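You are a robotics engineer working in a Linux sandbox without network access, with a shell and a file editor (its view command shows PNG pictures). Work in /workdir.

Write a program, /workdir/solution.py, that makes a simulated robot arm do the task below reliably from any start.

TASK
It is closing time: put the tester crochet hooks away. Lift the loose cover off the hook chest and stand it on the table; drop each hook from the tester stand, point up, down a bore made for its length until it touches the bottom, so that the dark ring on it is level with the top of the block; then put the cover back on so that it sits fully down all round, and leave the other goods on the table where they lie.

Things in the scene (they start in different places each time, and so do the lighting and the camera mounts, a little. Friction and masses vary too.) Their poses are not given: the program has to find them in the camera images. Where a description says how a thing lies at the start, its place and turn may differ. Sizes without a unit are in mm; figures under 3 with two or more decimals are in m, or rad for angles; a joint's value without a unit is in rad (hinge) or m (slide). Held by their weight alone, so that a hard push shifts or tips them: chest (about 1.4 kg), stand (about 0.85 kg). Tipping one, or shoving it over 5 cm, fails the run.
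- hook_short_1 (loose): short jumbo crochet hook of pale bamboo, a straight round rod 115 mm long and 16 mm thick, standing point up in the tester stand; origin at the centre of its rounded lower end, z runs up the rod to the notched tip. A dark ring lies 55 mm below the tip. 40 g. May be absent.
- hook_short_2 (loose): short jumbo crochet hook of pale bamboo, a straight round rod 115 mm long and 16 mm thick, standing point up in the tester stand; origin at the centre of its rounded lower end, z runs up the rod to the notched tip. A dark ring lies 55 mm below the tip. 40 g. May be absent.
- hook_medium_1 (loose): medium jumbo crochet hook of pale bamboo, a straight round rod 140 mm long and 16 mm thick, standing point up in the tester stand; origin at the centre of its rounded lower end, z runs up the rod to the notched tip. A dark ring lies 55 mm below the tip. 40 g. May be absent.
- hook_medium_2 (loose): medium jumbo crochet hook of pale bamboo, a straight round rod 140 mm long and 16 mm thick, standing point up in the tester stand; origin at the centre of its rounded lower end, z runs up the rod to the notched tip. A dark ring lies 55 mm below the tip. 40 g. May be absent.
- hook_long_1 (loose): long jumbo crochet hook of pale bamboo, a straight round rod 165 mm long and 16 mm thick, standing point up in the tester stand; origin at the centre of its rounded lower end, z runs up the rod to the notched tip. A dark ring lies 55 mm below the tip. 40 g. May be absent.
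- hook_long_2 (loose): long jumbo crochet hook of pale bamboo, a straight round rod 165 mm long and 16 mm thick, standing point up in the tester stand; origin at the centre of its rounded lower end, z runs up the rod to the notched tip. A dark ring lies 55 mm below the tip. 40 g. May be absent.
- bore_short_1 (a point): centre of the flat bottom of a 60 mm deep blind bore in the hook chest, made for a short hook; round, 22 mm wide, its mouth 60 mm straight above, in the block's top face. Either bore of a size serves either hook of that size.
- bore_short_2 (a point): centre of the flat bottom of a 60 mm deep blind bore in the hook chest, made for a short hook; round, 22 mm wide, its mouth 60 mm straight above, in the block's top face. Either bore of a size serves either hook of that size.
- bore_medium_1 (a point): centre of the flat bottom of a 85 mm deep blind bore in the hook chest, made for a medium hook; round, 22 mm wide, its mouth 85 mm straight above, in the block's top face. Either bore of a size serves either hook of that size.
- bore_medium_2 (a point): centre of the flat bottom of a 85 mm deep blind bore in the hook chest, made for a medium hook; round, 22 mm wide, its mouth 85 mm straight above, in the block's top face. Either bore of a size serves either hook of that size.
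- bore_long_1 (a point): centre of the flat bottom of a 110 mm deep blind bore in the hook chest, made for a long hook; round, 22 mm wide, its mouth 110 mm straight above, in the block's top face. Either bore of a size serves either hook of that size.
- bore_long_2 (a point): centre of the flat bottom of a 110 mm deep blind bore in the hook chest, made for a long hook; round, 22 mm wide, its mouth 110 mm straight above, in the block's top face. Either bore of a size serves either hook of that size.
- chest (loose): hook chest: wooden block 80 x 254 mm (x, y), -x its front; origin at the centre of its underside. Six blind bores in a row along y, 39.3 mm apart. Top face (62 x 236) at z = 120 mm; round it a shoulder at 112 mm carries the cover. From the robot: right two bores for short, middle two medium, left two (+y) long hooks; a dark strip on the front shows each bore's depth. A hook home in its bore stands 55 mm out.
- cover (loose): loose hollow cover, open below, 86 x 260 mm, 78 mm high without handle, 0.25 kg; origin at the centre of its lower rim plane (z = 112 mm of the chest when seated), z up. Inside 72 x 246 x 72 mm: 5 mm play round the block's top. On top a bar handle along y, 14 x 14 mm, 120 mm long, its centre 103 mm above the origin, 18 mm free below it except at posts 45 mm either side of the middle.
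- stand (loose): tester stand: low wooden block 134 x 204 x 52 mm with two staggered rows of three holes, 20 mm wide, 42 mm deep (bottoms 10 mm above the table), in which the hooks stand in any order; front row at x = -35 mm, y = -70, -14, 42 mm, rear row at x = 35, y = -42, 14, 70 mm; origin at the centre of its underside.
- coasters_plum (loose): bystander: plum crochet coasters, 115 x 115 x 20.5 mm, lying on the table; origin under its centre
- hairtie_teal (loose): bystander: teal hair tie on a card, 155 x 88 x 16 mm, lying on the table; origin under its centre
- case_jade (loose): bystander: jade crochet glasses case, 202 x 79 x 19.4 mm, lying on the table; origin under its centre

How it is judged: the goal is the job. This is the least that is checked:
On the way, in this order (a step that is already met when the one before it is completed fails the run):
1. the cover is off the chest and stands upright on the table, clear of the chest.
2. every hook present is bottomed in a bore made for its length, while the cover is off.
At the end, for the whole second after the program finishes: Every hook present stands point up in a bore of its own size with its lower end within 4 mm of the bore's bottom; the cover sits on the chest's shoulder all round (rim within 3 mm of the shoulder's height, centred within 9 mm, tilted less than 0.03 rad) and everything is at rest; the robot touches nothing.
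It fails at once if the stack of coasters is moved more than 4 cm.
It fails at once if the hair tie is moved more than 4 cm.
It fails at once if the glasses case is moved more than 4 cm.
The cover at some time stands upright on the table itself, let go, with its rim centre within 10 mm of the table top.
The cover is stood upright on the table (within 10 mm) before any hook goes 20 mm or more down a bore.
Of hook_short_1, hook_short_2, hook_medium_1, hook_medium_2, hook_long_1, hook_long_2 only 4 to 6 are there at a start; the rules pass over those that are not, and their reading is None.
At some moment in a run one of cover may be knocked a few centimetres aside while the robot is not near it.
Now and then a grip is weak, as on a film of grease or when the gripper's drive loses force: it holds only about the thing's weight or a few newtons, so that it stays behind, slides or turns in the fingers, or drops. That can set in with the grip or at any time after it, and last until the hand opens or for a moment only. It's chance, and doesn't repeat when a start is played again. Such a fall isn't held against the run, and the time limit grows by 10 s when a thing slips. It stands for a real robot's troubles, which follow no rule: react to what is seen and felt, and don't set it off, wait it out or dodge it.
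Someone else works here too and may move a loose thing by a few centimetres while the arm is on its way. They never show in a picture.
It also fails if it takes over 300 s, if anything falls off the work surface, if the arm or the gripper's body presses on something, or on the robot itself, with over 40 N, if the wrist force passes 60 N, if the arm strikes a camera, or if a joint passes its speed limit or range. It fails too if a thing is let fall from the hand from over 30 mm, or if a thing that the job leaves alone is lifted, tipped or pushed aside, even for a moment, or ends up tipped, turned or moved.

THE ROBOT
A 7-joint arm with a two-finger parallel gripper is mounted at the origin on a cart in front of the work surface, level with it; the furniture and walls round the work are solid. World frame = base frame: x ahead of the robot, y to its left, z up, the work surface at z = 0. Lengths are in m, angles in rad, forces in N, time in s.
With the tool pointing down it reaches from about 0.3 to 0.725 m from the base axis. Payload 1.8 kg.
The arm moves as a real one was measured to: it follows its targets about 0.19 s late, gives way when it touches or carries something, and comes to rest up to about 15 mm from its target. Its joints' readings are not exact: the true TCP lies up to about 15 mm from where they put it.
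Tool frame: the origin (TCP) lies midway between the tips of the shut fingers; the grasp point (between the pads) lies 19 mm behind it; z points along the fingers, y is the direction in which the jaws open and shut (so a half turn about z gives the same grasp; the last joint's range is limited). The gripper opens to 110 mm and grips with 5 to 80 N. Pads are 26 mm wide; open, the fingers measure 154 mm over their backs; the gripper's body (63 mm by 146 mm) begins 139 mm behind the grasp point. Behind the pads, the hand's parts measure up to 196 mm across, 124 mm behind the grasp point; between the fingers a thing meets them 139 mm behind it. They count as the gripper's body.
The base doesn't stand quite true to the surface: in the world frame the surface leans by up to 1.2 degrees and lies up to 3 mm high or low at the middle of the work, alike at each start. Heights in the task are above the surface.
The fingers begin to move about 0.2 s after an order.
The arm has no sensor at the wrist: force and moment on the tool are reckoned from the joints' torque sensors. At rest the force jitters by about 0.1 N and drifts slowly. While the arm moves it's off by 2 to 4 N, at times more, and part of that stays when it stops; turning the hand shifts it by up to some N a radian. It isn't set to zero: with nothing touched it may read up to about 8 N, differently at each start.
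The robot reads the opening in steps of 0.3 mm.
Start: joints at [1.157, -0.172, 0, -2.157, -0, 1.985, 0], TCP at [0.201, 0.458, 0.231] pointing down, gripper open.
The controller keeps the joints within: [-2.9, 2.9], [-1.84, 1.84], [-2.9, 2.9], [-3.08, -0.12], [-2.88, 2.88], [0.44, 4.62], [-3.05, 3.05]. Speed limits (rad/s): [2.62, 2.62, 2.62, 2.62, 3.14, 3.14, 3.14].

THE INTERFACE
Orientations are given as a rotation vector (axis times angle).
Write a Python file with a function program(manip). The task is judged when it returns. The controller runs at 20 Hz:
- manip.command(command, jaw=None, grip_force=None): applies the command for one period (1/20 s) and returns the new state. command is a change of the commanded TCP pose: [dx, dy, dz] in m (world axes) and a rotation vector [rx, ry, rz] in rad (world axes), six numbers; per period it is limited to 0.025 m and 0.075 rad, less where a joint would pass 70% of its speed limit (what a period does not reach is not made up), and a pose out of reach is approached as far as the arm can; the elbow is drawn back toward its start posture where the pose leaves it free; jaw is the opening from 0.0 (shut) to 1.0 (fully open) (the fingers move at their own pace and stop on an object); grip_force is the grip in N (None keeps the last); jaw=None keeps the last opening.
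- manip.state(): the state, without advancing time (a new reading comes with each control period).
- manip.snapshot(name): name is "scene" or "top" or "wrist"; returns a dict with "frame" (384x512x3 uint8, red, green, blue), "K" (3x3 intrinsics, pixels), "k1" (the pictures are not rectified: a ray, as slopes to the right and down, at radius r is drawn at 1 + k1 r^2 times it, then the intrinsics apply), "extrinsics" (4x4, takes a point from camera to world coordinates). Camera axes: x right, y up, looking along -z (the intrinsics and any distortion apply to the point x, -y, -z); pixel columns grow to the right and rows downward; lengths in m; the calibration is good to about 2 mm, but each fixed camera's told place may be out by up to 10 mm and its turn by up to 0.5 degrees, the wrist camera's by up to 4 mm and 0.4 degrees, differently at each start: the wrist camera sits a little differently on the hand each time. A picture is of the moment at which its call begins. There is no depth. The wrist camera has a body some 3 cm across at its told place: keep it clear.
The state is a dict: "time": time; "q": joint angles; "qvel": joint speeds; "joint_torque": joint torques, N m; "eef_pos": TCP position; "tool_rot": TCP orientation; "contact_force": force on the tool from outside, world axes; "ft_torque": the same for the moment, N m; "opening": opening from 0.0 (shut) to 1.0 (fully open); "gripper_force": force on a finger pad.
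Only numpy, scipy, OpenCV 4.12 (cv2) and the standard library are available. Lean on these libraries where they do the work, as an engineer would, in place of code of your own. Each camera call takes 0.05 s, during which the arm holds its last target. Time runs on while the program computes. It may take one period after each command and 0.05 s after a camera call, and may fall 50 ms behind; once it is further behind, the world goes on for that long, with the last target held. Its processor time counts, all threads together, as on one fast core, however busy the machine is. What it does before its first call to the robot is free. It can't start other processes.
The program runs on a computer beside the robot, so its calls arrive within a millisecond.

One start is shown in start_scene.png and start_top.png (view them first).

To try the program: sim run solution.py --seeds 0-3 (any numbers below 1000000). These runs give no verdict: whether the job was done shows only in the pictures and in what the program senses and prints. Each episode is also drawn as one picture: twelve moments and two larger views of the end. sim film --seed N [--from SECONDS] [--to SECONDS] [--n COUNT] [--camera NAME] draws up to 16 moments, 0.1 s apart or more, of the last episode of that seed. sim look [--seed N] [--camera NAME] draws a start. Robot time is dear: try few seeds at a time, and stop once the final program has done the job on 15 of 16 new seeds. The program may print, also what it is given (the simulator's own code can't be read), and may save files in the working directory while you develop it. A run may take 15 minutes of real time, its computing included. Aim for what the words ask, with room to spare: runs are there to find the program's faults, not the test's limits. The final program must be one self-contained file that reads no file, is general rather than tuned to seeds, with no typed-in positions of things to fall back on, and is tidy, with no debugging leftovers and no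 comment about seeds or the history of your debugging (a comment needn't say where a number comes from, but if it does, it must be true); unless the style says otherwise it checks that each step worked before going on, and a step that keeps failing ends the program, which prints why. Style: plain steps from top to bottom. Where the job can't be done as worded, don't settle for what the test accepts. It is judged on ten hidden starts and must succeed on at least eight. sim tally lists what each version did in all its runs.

View /workdir/start_scene.png

View /workdir/start_top.png

```bash
cd /workdir; ls -la; sim --help; sim run --help; sim look --help; sim film --help; nproc; python3 -c "import cv2,scipy,numpy;print(cv2.__version__,scipy.__version__,numpy.__version__)"; python3 -c "import matplotlib"
```

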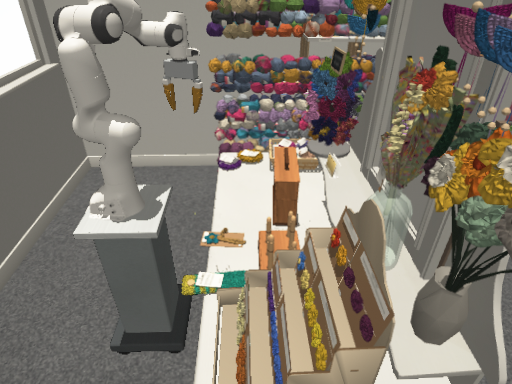

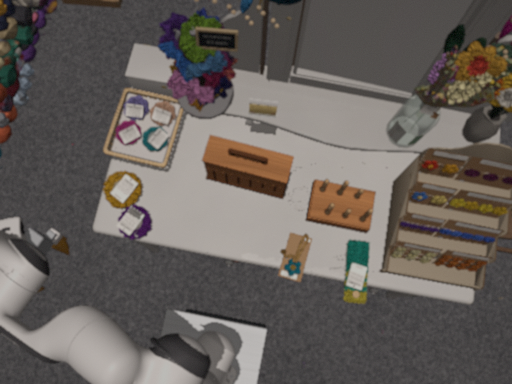

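```text
total 580
drwxr-xr-x  3 agent agent   4096 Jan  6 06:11 .
drwxr-xr-x 23 root  root    4096 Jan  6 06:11 ..
drwxr-xr-x  2 agent agent   4096 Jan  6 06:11 pics
-rw-r--r--  1 agent agent 294951 Jan  1  1970 start_scene.png
-rw-r--r--  1 agent agent 282475 Jan  1  1970 start_top.png
usage: sim [-h] {run,look,film,tally} ...

positional arguments:
  {run,look,film,tally}

options:
  -h, --help            show this help message and exit
usage: sim run [-h] [--seeds SEEDS] [--film] program

positional arguments:
  program

options:
  -h, --help     show this help message and exit
  --seeds SEEDS
  --film
usage: sim look [-h] [--seed SEED] [--camera CAMERA]

options:
  -h, --help       show this help message and exit
  --seed SEED
  --camera CAMERA
usage: sim film [-h] [--seed SEED] [--from START] [--to STOP] [--n N]
                [--camera CAMERA]

options:
  -h, --help       show this help message and exit
  --seed SEED
  --from START
  --to STOP
  --n N
  --camera CAMERA
4
4.12.0 1.16.1 2.3.5
Traceback (most recent call last):
  File "<string>", line 1, in <module>
    import matplotlib
ModuleNotFoundError: No module named 'matplotlib'
```

```bash
cd /workdir; for s in 0 1 2 3 4 5; do sim look --seed $s; done; sim look --seed 0 --camera wrist; ls pics; sim tally
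```

```text
picture: /workdir/pics/look_1.png
picture: /workdir/pics/look_2.png
picture: /workdir/pics/look_3.png
picture: /workdir/pics/look_4.png
picture: /workdir/pics/look_5.png
picture: /workdir/pics/look_6.png
picture: /workdir/pics/look_7.png
look_1.png
look_2.png
look_3.png
look_4.png
look_5.png
look_6.png
look_7.png
no runs yet
```

```bash
cd /workdir; python3 -c "
import cv2,numpy as np
ims=[cv2.imread(f'pics/look_{i}.png') for i in range(1,8)]
print([i.shape for i in ims])"
```

View /workdir/pics/look_1.png

View /workdir/pics/look_7.png

```text
[(384, 512, 3), (384, 512, 3), (384, 512, 3), (384, 512, 3), (384, 512, 3), (384, 512, 3), (384, 512, 3)]
```

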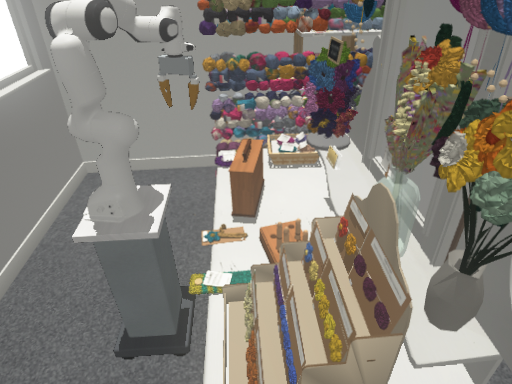

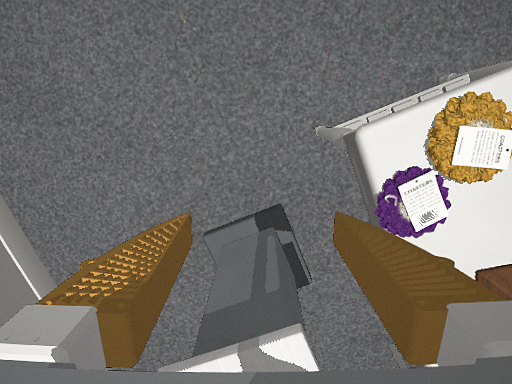

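```bash
cd /workdir; for s in 0 1 2 3 4 5 6 7 8 9 10 11; do sim look --seed $s --camera top; done >/dev/null; python3 -c "
import cv2,numpy as np
ims=[cv2.imread(f'pics/look_{i}.png')[60:340,70:480] for i in range(8,20)]
cv2.imwrite('m.png',np.vstack([np.hstack(ims[i*4:i*4+4]) for i in range(3)]))"
```

View /workdir/m.png

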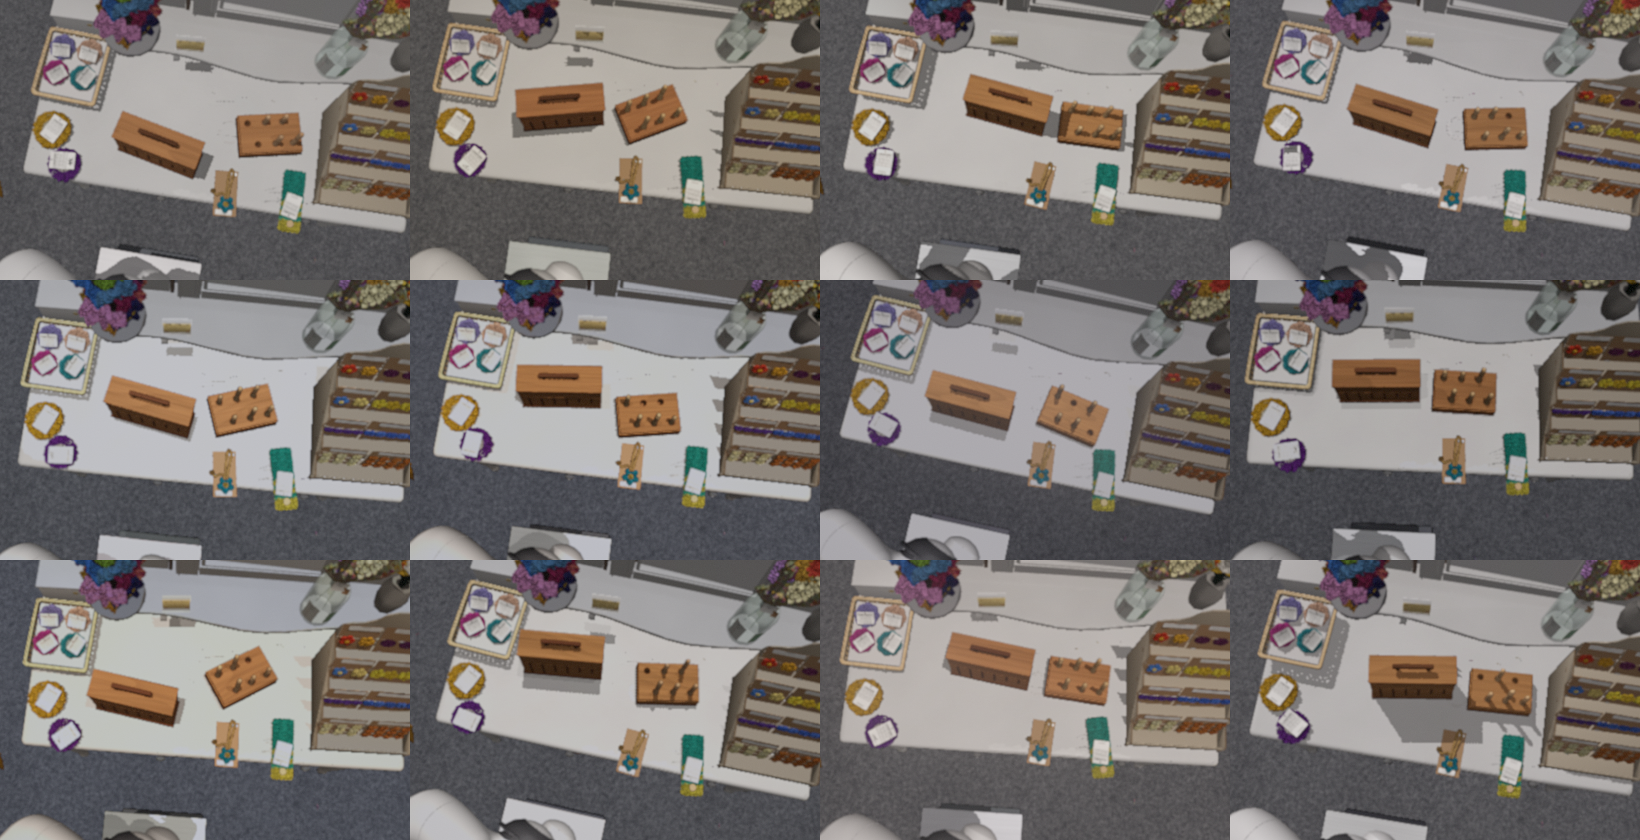

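```bash
cd /workdir; mkdir -p d; cat > probe0.py <<'E'
import numpy as np, pickle, time
np.set_printoptions(precision=4,suppress=True)
def program(manip):
    s=manip.state(); print(s)
    d={n:manip.snapshot(n) for n in ("top","scene","wrist")}
    for n in d: print(n,d[n]['K'],d[n]['k1'],d[n]['extrinsics'],sep='\n')
    d['top2']=[manip.snapshot('top') for _ in range(3)]
    d['state']=s
    pickle.dump(d,open(f'd/start_{time.time():.3f}.pkl','wb'))
E
sim run probe0.py --seeds 0-11 > log0.txt; head -80 log0.txt; ls d
```

```text
seed 0: ran (1.6 s)
  peaks (forces smoothed over 0.04 s; joint_speed as a share of its limit): {'wrist_N': 0.04, 'joint_speed': 0.0}
  printed:
    {'time': 0.0, 'q': array([ 1.157 , -0.1721, -0.    , -2.1584, -0.    ,  1.9854,  0.    ]), 'qvel': array([-0.002 , -0.0004, -0.0014,  0.    ,  0.001 ,  0.0023, -0.0001]), 'joint_torque': array([  0.5463, -28.7755,   0.4118,  26.1173,   1.0459,   2.2556,
            -0.0408]), 'eef_pos': array([0.2008, 0.4573, 0.2306]), 'tool_rot': array([ 2.63  ,  1.7174, -0.0012]), 'contact_force': array([ 1.9033,  2.3355, -3.8276]), 'ft_torque': array([ 0.2848, -0.4855, -0.1561]), 'gripper_force': 0.0, 'opening': 1.0002352941176471}
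    top
    [[512.7557   0.     246.6582]
     [  0.     512.7557 190.567 ]
     [  0.       0.       1.    ]]
    -0.1281354259157954
    [[ 0.1535  0.9618 -0.2267  0.1812]
     [-0.9881  0.1509 -0.0285 -0.0656]
     [ 0.0068  0.2284  0.9735  1.6353]
     [ 0.      0.      0.      1.    ]]
    scene
    [[342.3595   0.     257.9868]
     [  0.     342.3595 187.103 ]
     [  0.       0.       1.    ]]
    -0.04193411285847496
    [[ 0.997   0.0625 -0.0463  0.4535]
     [-0.0727  0.5361 -0.8411 -1.0969]
     [-0.0278  0.8419  0.539   0.7758]
     [ 0.      0.      0.      1.    ]]
    wrist
    [[303.0478   0.     253.8597]
     [  0.     303.0478 191.1304]
     [  0.       0.       1.    ]]
    -0.05914712413389649
    [[ 0.9153  0.39    0.1003  0.2286]
     [-0.4027  0.8863  0.2287  0.5351]
     [ 0.0003 -0.2497  0.9683  0.4518]
     [ 0.      0.      0.      1.    ]]
seed 1: ran (1.6 s)
  peaks (forces smoothed over 0.04 s; joint_speed as a share of its limit): {'wrist_N': 0.04, 'joint_speed': 0.0}
  printed:
    {'time': 0.0, 'q': array([ 1.157 , -0.1721, -0.    , -2.1584,  0.    ,  1.9854, -0.    ]), 'qvel': array([-0.0018,  0.0003,  0.002 ,  0.0016,  0.0013,  0.0009,  0.0004]), 'joint_torque': array([  0.7936, -27.1077,   0.7451,  26.5749,   0.846 ,   3.2761,
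            -0.052 ]), 'eef_pos': array([0.2008, 0.4573, 0.2306]), 'tool_rot': array([ 2.63  ,  1.7174, -0.0012]), 'contact_force': array([-0.0176, -3.1695, -1.0124]), 'ft_torque': array([-0.1484,  0.0445, -0.1603]), 'gripper_force': 0.0, 'opening': 1.0002352941176471}
    top
    [[512.7557   0.     246.6582]
     [  0.     512.7557 190.567 ]
     [  0.       0.       1.    ]]
    -0.1281354259157954
    [[ 0.1161  0.9714 -0.207   0.1761]
     [-0.9932  0.1127 -0.0283 -0.0748]
     [-0.0042  0.2089  0.9779  1.6277]
     [ 0.      0.      0.      1.    ]]
    scene
    [[342.3595   0.     257.9868]
     [  0.     342.3595 187.103 ]
     [  0.       0.       1.    ]]
    -0.04193411285847496
    [[ 0.9972  0.0407 -0.0629  0.4714]
     [-0.075   0.5421 -0.837  -1.0773]
     [ 0.      0.8393  0.5436  0.7745]
     [ 0.      0.      0.      1.    ]]
    wrist
    [[303.0478   0.     253.8597]
     [  0.     303.0478 191.1304]
     [  0.       0.       1.    ]]
    -0.05914712413389649
    [[ 0.9153  0.39    0.1003  0.2286]
     [-0.4027  0.8863  0.2287  0.5351]
     [ 0.0003 -0.2497  0.9683  0.4518]
     [ 0.      0.      0.      1.    ]]
seed 2: ran (1.6 s)
  peaks (forces smoothed over 0.04 s; joint_speed as a share of its limit): {'wrist_N': 0.04, 'joint_speed': 0.0}
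  printed:
    {'time': 0.0, 'q': array([ 1.157 , -0.1721, -0.    , -2.1584, -0.    ,  1.9854,  0.    ]), 'qvel': array([ 0.0009,  0.001 ,  0.0012, -0.0013,  0.001 , -0.    , -0.0002]), 'joint_torque': array([  0.0426, -28.5788,  -0.0712,  27.0277,   0.5143,   3.0167,
            -0.0005]), 'eef_pos': array([0.2008, 0.4573, 0.2306]), 'tool_rot': array([ 2.63  ,  1.7174, -0.0011]), 'contact_force': array([-0.1541, -0.4325, -3.5357]), 'ft_torque': array([ 0.1437,  0.2413, -0.0378]), 'gripper_force': 0.0, 'opening': 1.0002352941176471}
    top
    [[512.7557   0.     246.6582]
     [  0.     512.7557 190.567 ]
     [  0.       0.       1.    ]]
    -0.1281354259157954
    [[ 0.1353  0.965  -0.2245  0.1658]
     [-0.9908  0.1311 -0.0334 -0.084 ]
     [-0.0028  0.2269  0.9739  1.6611]
     [ 0.      0.      0.      1.    ]]
    scene
    [[342.3595   0.     257.9868]
start_1799216205.051.pkl
start_1799216206.802.pkl
start_1799216206.858.pkl
start_1799216207.806.pkl
start_1799216227.632.pkl
start_1799216232.254.pkl
start_1799216232.712.pkl
start_1799216240.161.pkl
start_1799216244.508.pkl
start_1799216251.399.pkl
start_1799216252.873.pkl
start_1799216257.917.pkl
```

```bash
cd /workdir; cat > lib.py <<'E'
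import numpy as np, cv2, pickle, glob
from scipy.spatial.transform import Rotation as Rot
np.set_printoptions(precision=4,suppress=True,linewidth=160)
def project(s,P):
    E=s['extrinsics'];K=s['K'];c=(np.asarray(P,float)-E[:3,3])@E[:3,:3]
    x=c[...,0]/-c[...,2];y=c[...,1]/c[...,2];f=1+s['k1']*(x*x+y*y)
    return np.stack([K[0,0]*x*f+K[0,2],K[1,1]*y*f+K[1,2]],-1)
def ortho(s,z,res=.002,xr=(.2,.9),yr=(-.6,.6)):
    X,Y=np.meshgrid(np.arange(xr[1],xr[0],-res),np.arange(yr[1],yr[0],-res),indexing='ij')
    uv=project(s,np.stack([X,Y,X*0+z],-1)).astype('f4')
    return cv2.remap(s['frame'],uv[...,0],uv[...,1],cv2.INTER_CUBIC)
def save(n,im): cv2.imwrite(n,np.ascontiguousarray(im[...,::-1]))
E
python3 -c "
from lib import *
D=[pickle.load(open(f,'rb')) for f in sorted(glob.glob('d/start*'))]
ims=[]
for d in D[:9]:
    im=ortho(d['top'],0)
    for x in np.arange(.3,.9,.1): cv2.line(im,(0,int((.9-x)/.002)),(600,int((.9-x)/.002)),(0,0,255),1); cv2.putText(im,'%.1f'%x,(0,int((.9-x)/.002)),0,.4,(255,0,0))
    for y in np.arange(-.5,.6,.1): cv2.line(im,(int((.6-y)/.002),0),(int((.6-y)/.002),400),(0,0,255),1); cv2.putText(im,'%.1f'%y,(int((.6-y)/.002),10),0,.4,(255,0,0))
    ims.append(im[:350,:600])
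save('m.png',np.vstack([np.hstack(ims[i*3:i*3+3]) for i in range(3)]))
d=D[0];s=d['state'];R=Rot.from_rotvec(s['tool_rot']).as_matrix();E=d['wrist']['extrinsics']
print(R,R.T@(E[:3,3]-s['eef_pos']),R.T@E[:3,:3])
save('m2.png',cv2.resize(np.vstack([D[0]['scene']['frame'][90:300,170:420],D[3]['scene']['frame'][90:300,170:420]]),None,fx=3,fy=3,interpolation=cv2.INTER_CUBIC))
"
```

View /workdir/m.png

View /workdir/m2.png

```text
[[ 0.4021  0.9156 -0.0004]
 [ 0.9156 -0.4021 -0.0008]
 [-0.0009 -0.     -1.    ]] [ 0.0822 -0.0059 -0.2213] [[-0.0006  0.9685  0.2489]
 [ 1.      0.0007 -0.0001]
 [-0.0003  0.2489 -0.9685]]
```

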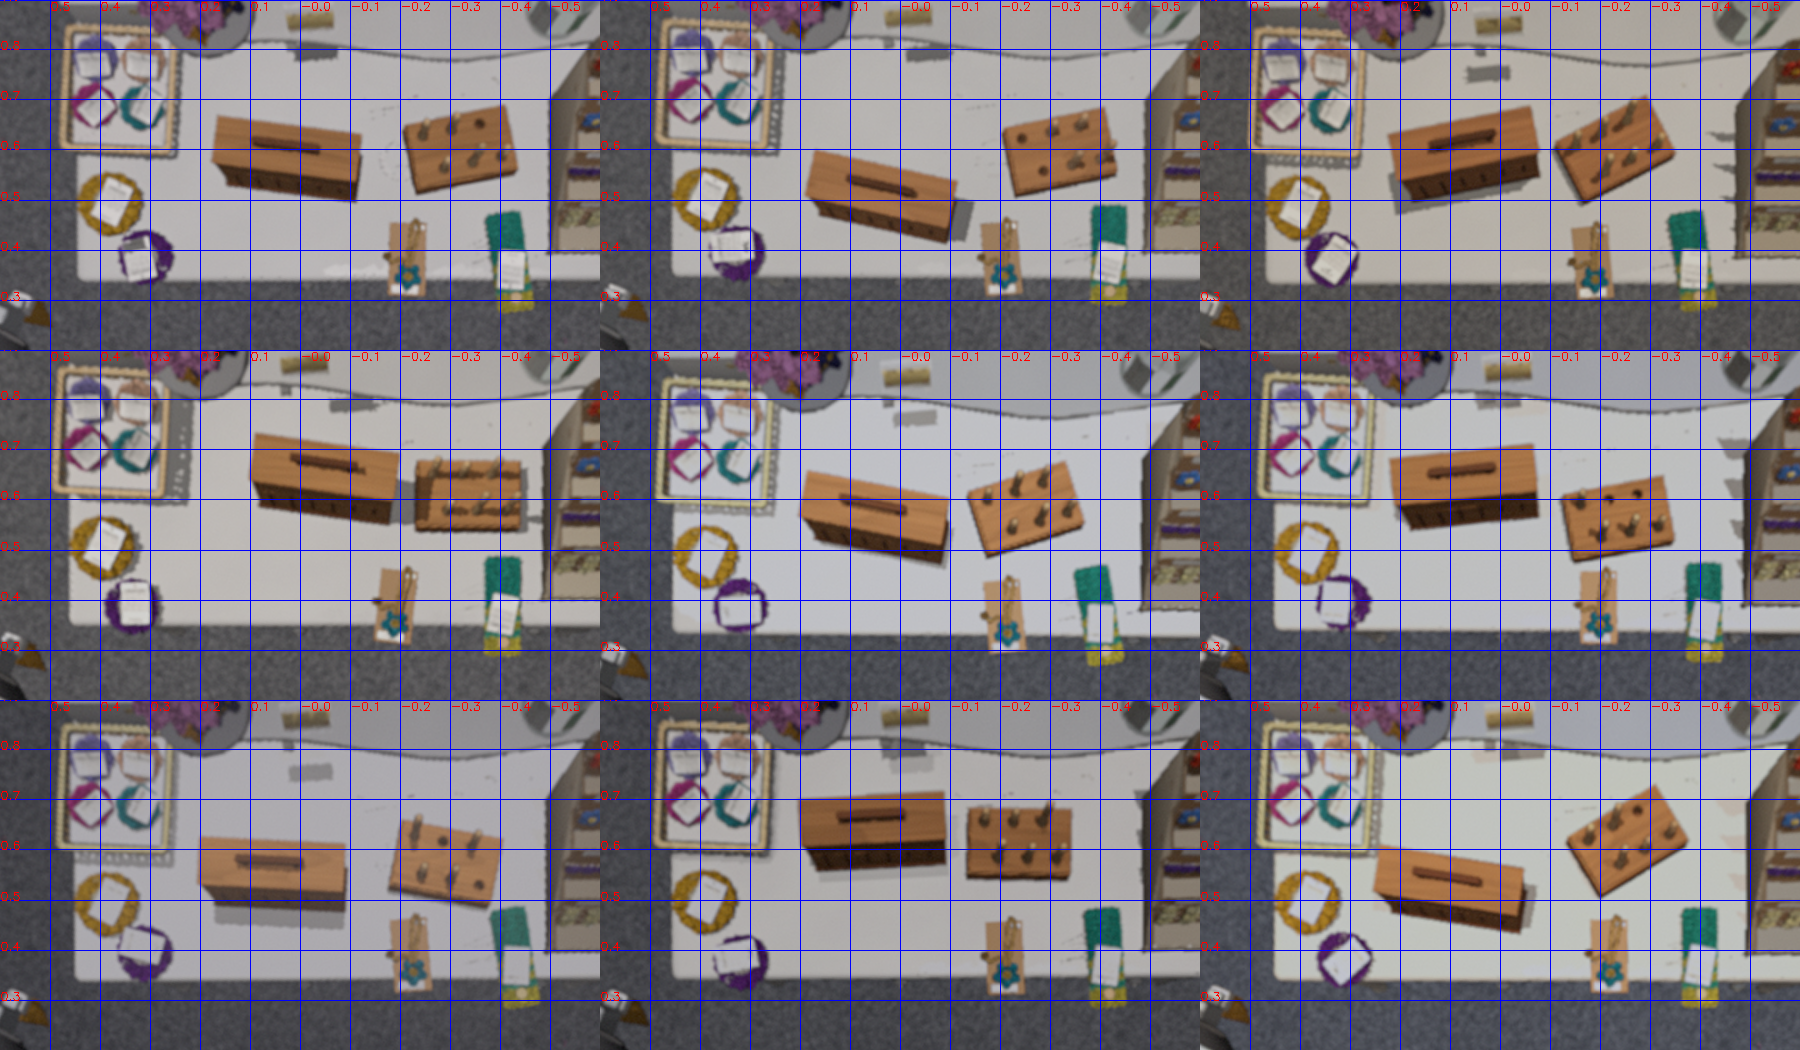

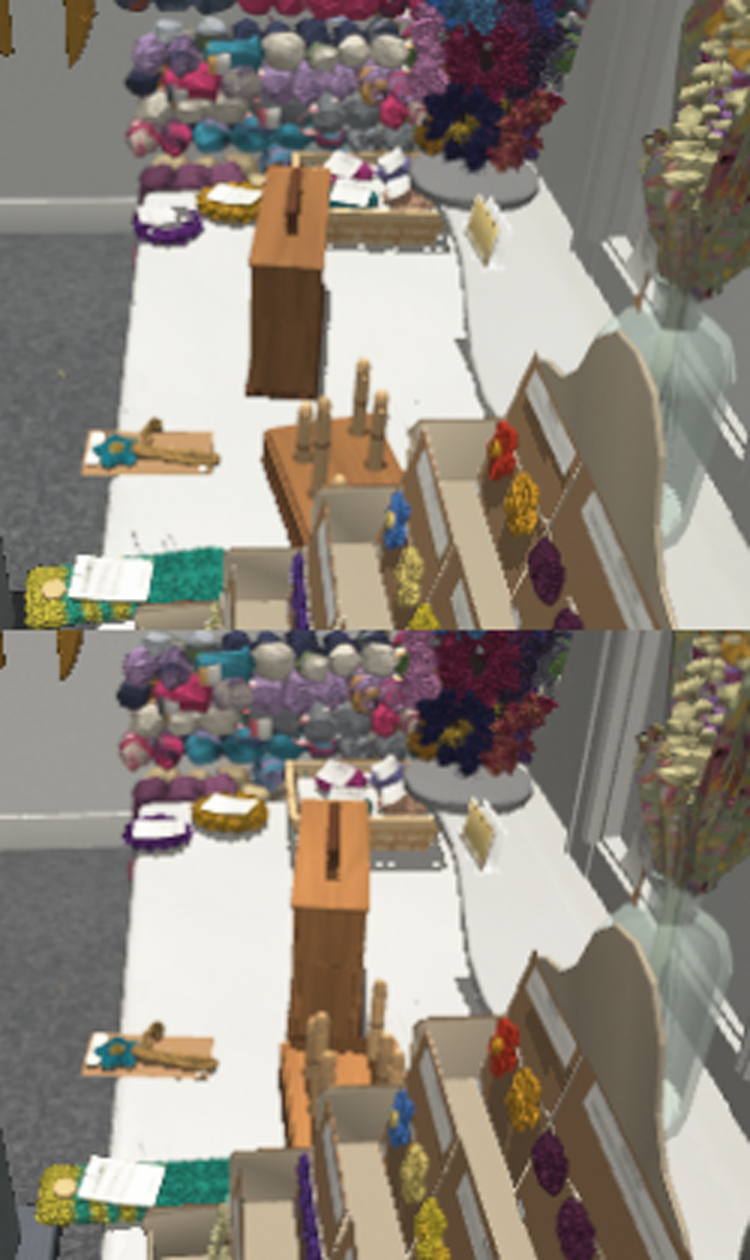

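```bash
cd /workdir; cat > probe1.py <<'E'
import numpy as np, pickle, time
from scipy.spatial.transform import Rotation as Rot
np.set_printoptions(precision=4,suppress=True)
def down(yaw,tilt=0): return Rot.from_euler('z',yaw)*Rot.from_euler('x',np.pi)*Rot.from_euler('y',tilt)
def program(m):
    s=m.state(); P=s['eef_pos'].copy(); R=Rot.from_rotvec(s['tool_rot']); log=[]; shots=[]
    def step(d,jaw=None):
        s=m.command(d,jaw); s['cmd']=P.copy(); s['cmdr']=R.as_rotvec(); log.append(s); return s
    def go(p,r,jaw=None,v=.3,wait=20):
        nonlocal P,R
        p=np.array(p);d=p-P;w=(r*R.inv()).as_rotvec()
        n=int(max(np.linalg.norm(d)/v,np.linalg.norm(w)/.8,.3)*1.5*20)+1
        u=np.linspace(0,1,n+1);u=np.diff(u*u*(3-2*u))
        for k in u:
            P=P+d*k;R=Rot.from_rotvec(w*k)*R;step(np.r_[d*k,w*k],jaw)
        for _ in range(wait): s=step(np.zeros(6),jaw)
        print(round(s['time'],2),p,s['eef_pos']-p,(Rot.from_rotvec(s['tool_rot'])*r.inv()).as_rotvec(),s['contact_force'],s['q'])
    def shot(): shots.append(dict(state=m.state(),**{n:m.snapshot(n) for n in('wrist','top','scene')}))
    shot()
    h=np.pi/2
    go([.3,.35,.33],down(h),wait=0)
    go([.49,.04,.33],down(h));shot()
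    go([.49,.04,.26],down(h),.4);shot()
    go([.58,-.30,.30],down(h),0);shot()
    go([.58,-.30,.21],down(h),.145);shot()
    go([.58,-.20,.23],down(h),1);shot()
    go([.58,-.14,.27],down(h,-.3));shot()
    go([.58,-.30,.23],down(0));shot()
    go([.47,-.30,.23],down(0));shot()
    for k in range(4): go([.47+.002*(k+1),-.30,.23],down(0),wait=12)
    for k in range(4): go([.478-.002*(k+1),-.30,.23],down(0),wait=12)
    pickle.dump((log,shots),open('d/p1.pkl','wb'))
E
sim run probe1.py --seeds 0; python3 -c "
from lib import *
log,S=pickle.load(open('d/p1.pkl','rb'))
ims=[s['wrist']['frame'] for s in S]
save('m.png',np.vstack([np.hstack(ims[i*3:i*3+3]) for i in range(3)]))"
```

View /workdir/m.png

```text
seed 0: stopped at 1.05 s: the program stopped with an error, or used up its computing time (1.05 s)
  peaks (forces smoothed over 0.04 s; joint_speed as a share of its limit): {'wrist_N': 1.86, 'joint_speed': 0.34}
  printed:
    Traceback (most recent call last):
      File "/workdir/probe1.py", line 21, in program
        go([.3,.35,.33],down(h),wait=0)
        ~~^^^^^^^^^^^^^^^^^^^^^^^^^^^^^
      File "/workdir/probe1.py", line 17, in go
        print(round(s['time'],2),p,s['eef_pos']-p,(Rot.from_rotvec(s['tool_rot'])*r.inv()).as_rotvec(),s['contact_force'],s['q'])
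                    ^
    UnboundLocalError: cannot access local variable 's' where it is not associated with a value
seed 0 drawn, picture: /workdir/pics/film_13_0.png
1 run
Traceback (most recent call last):
  File "<string>", line 3, in <module>
    log,S=pickle.load(open('d/p1.pkl','rb'))
                      ~~~~^^^^^^^^^^^^^^^^^
FileNotFoundError: [Errno 2] No such file or directory: 'd/p1.pkl'
```

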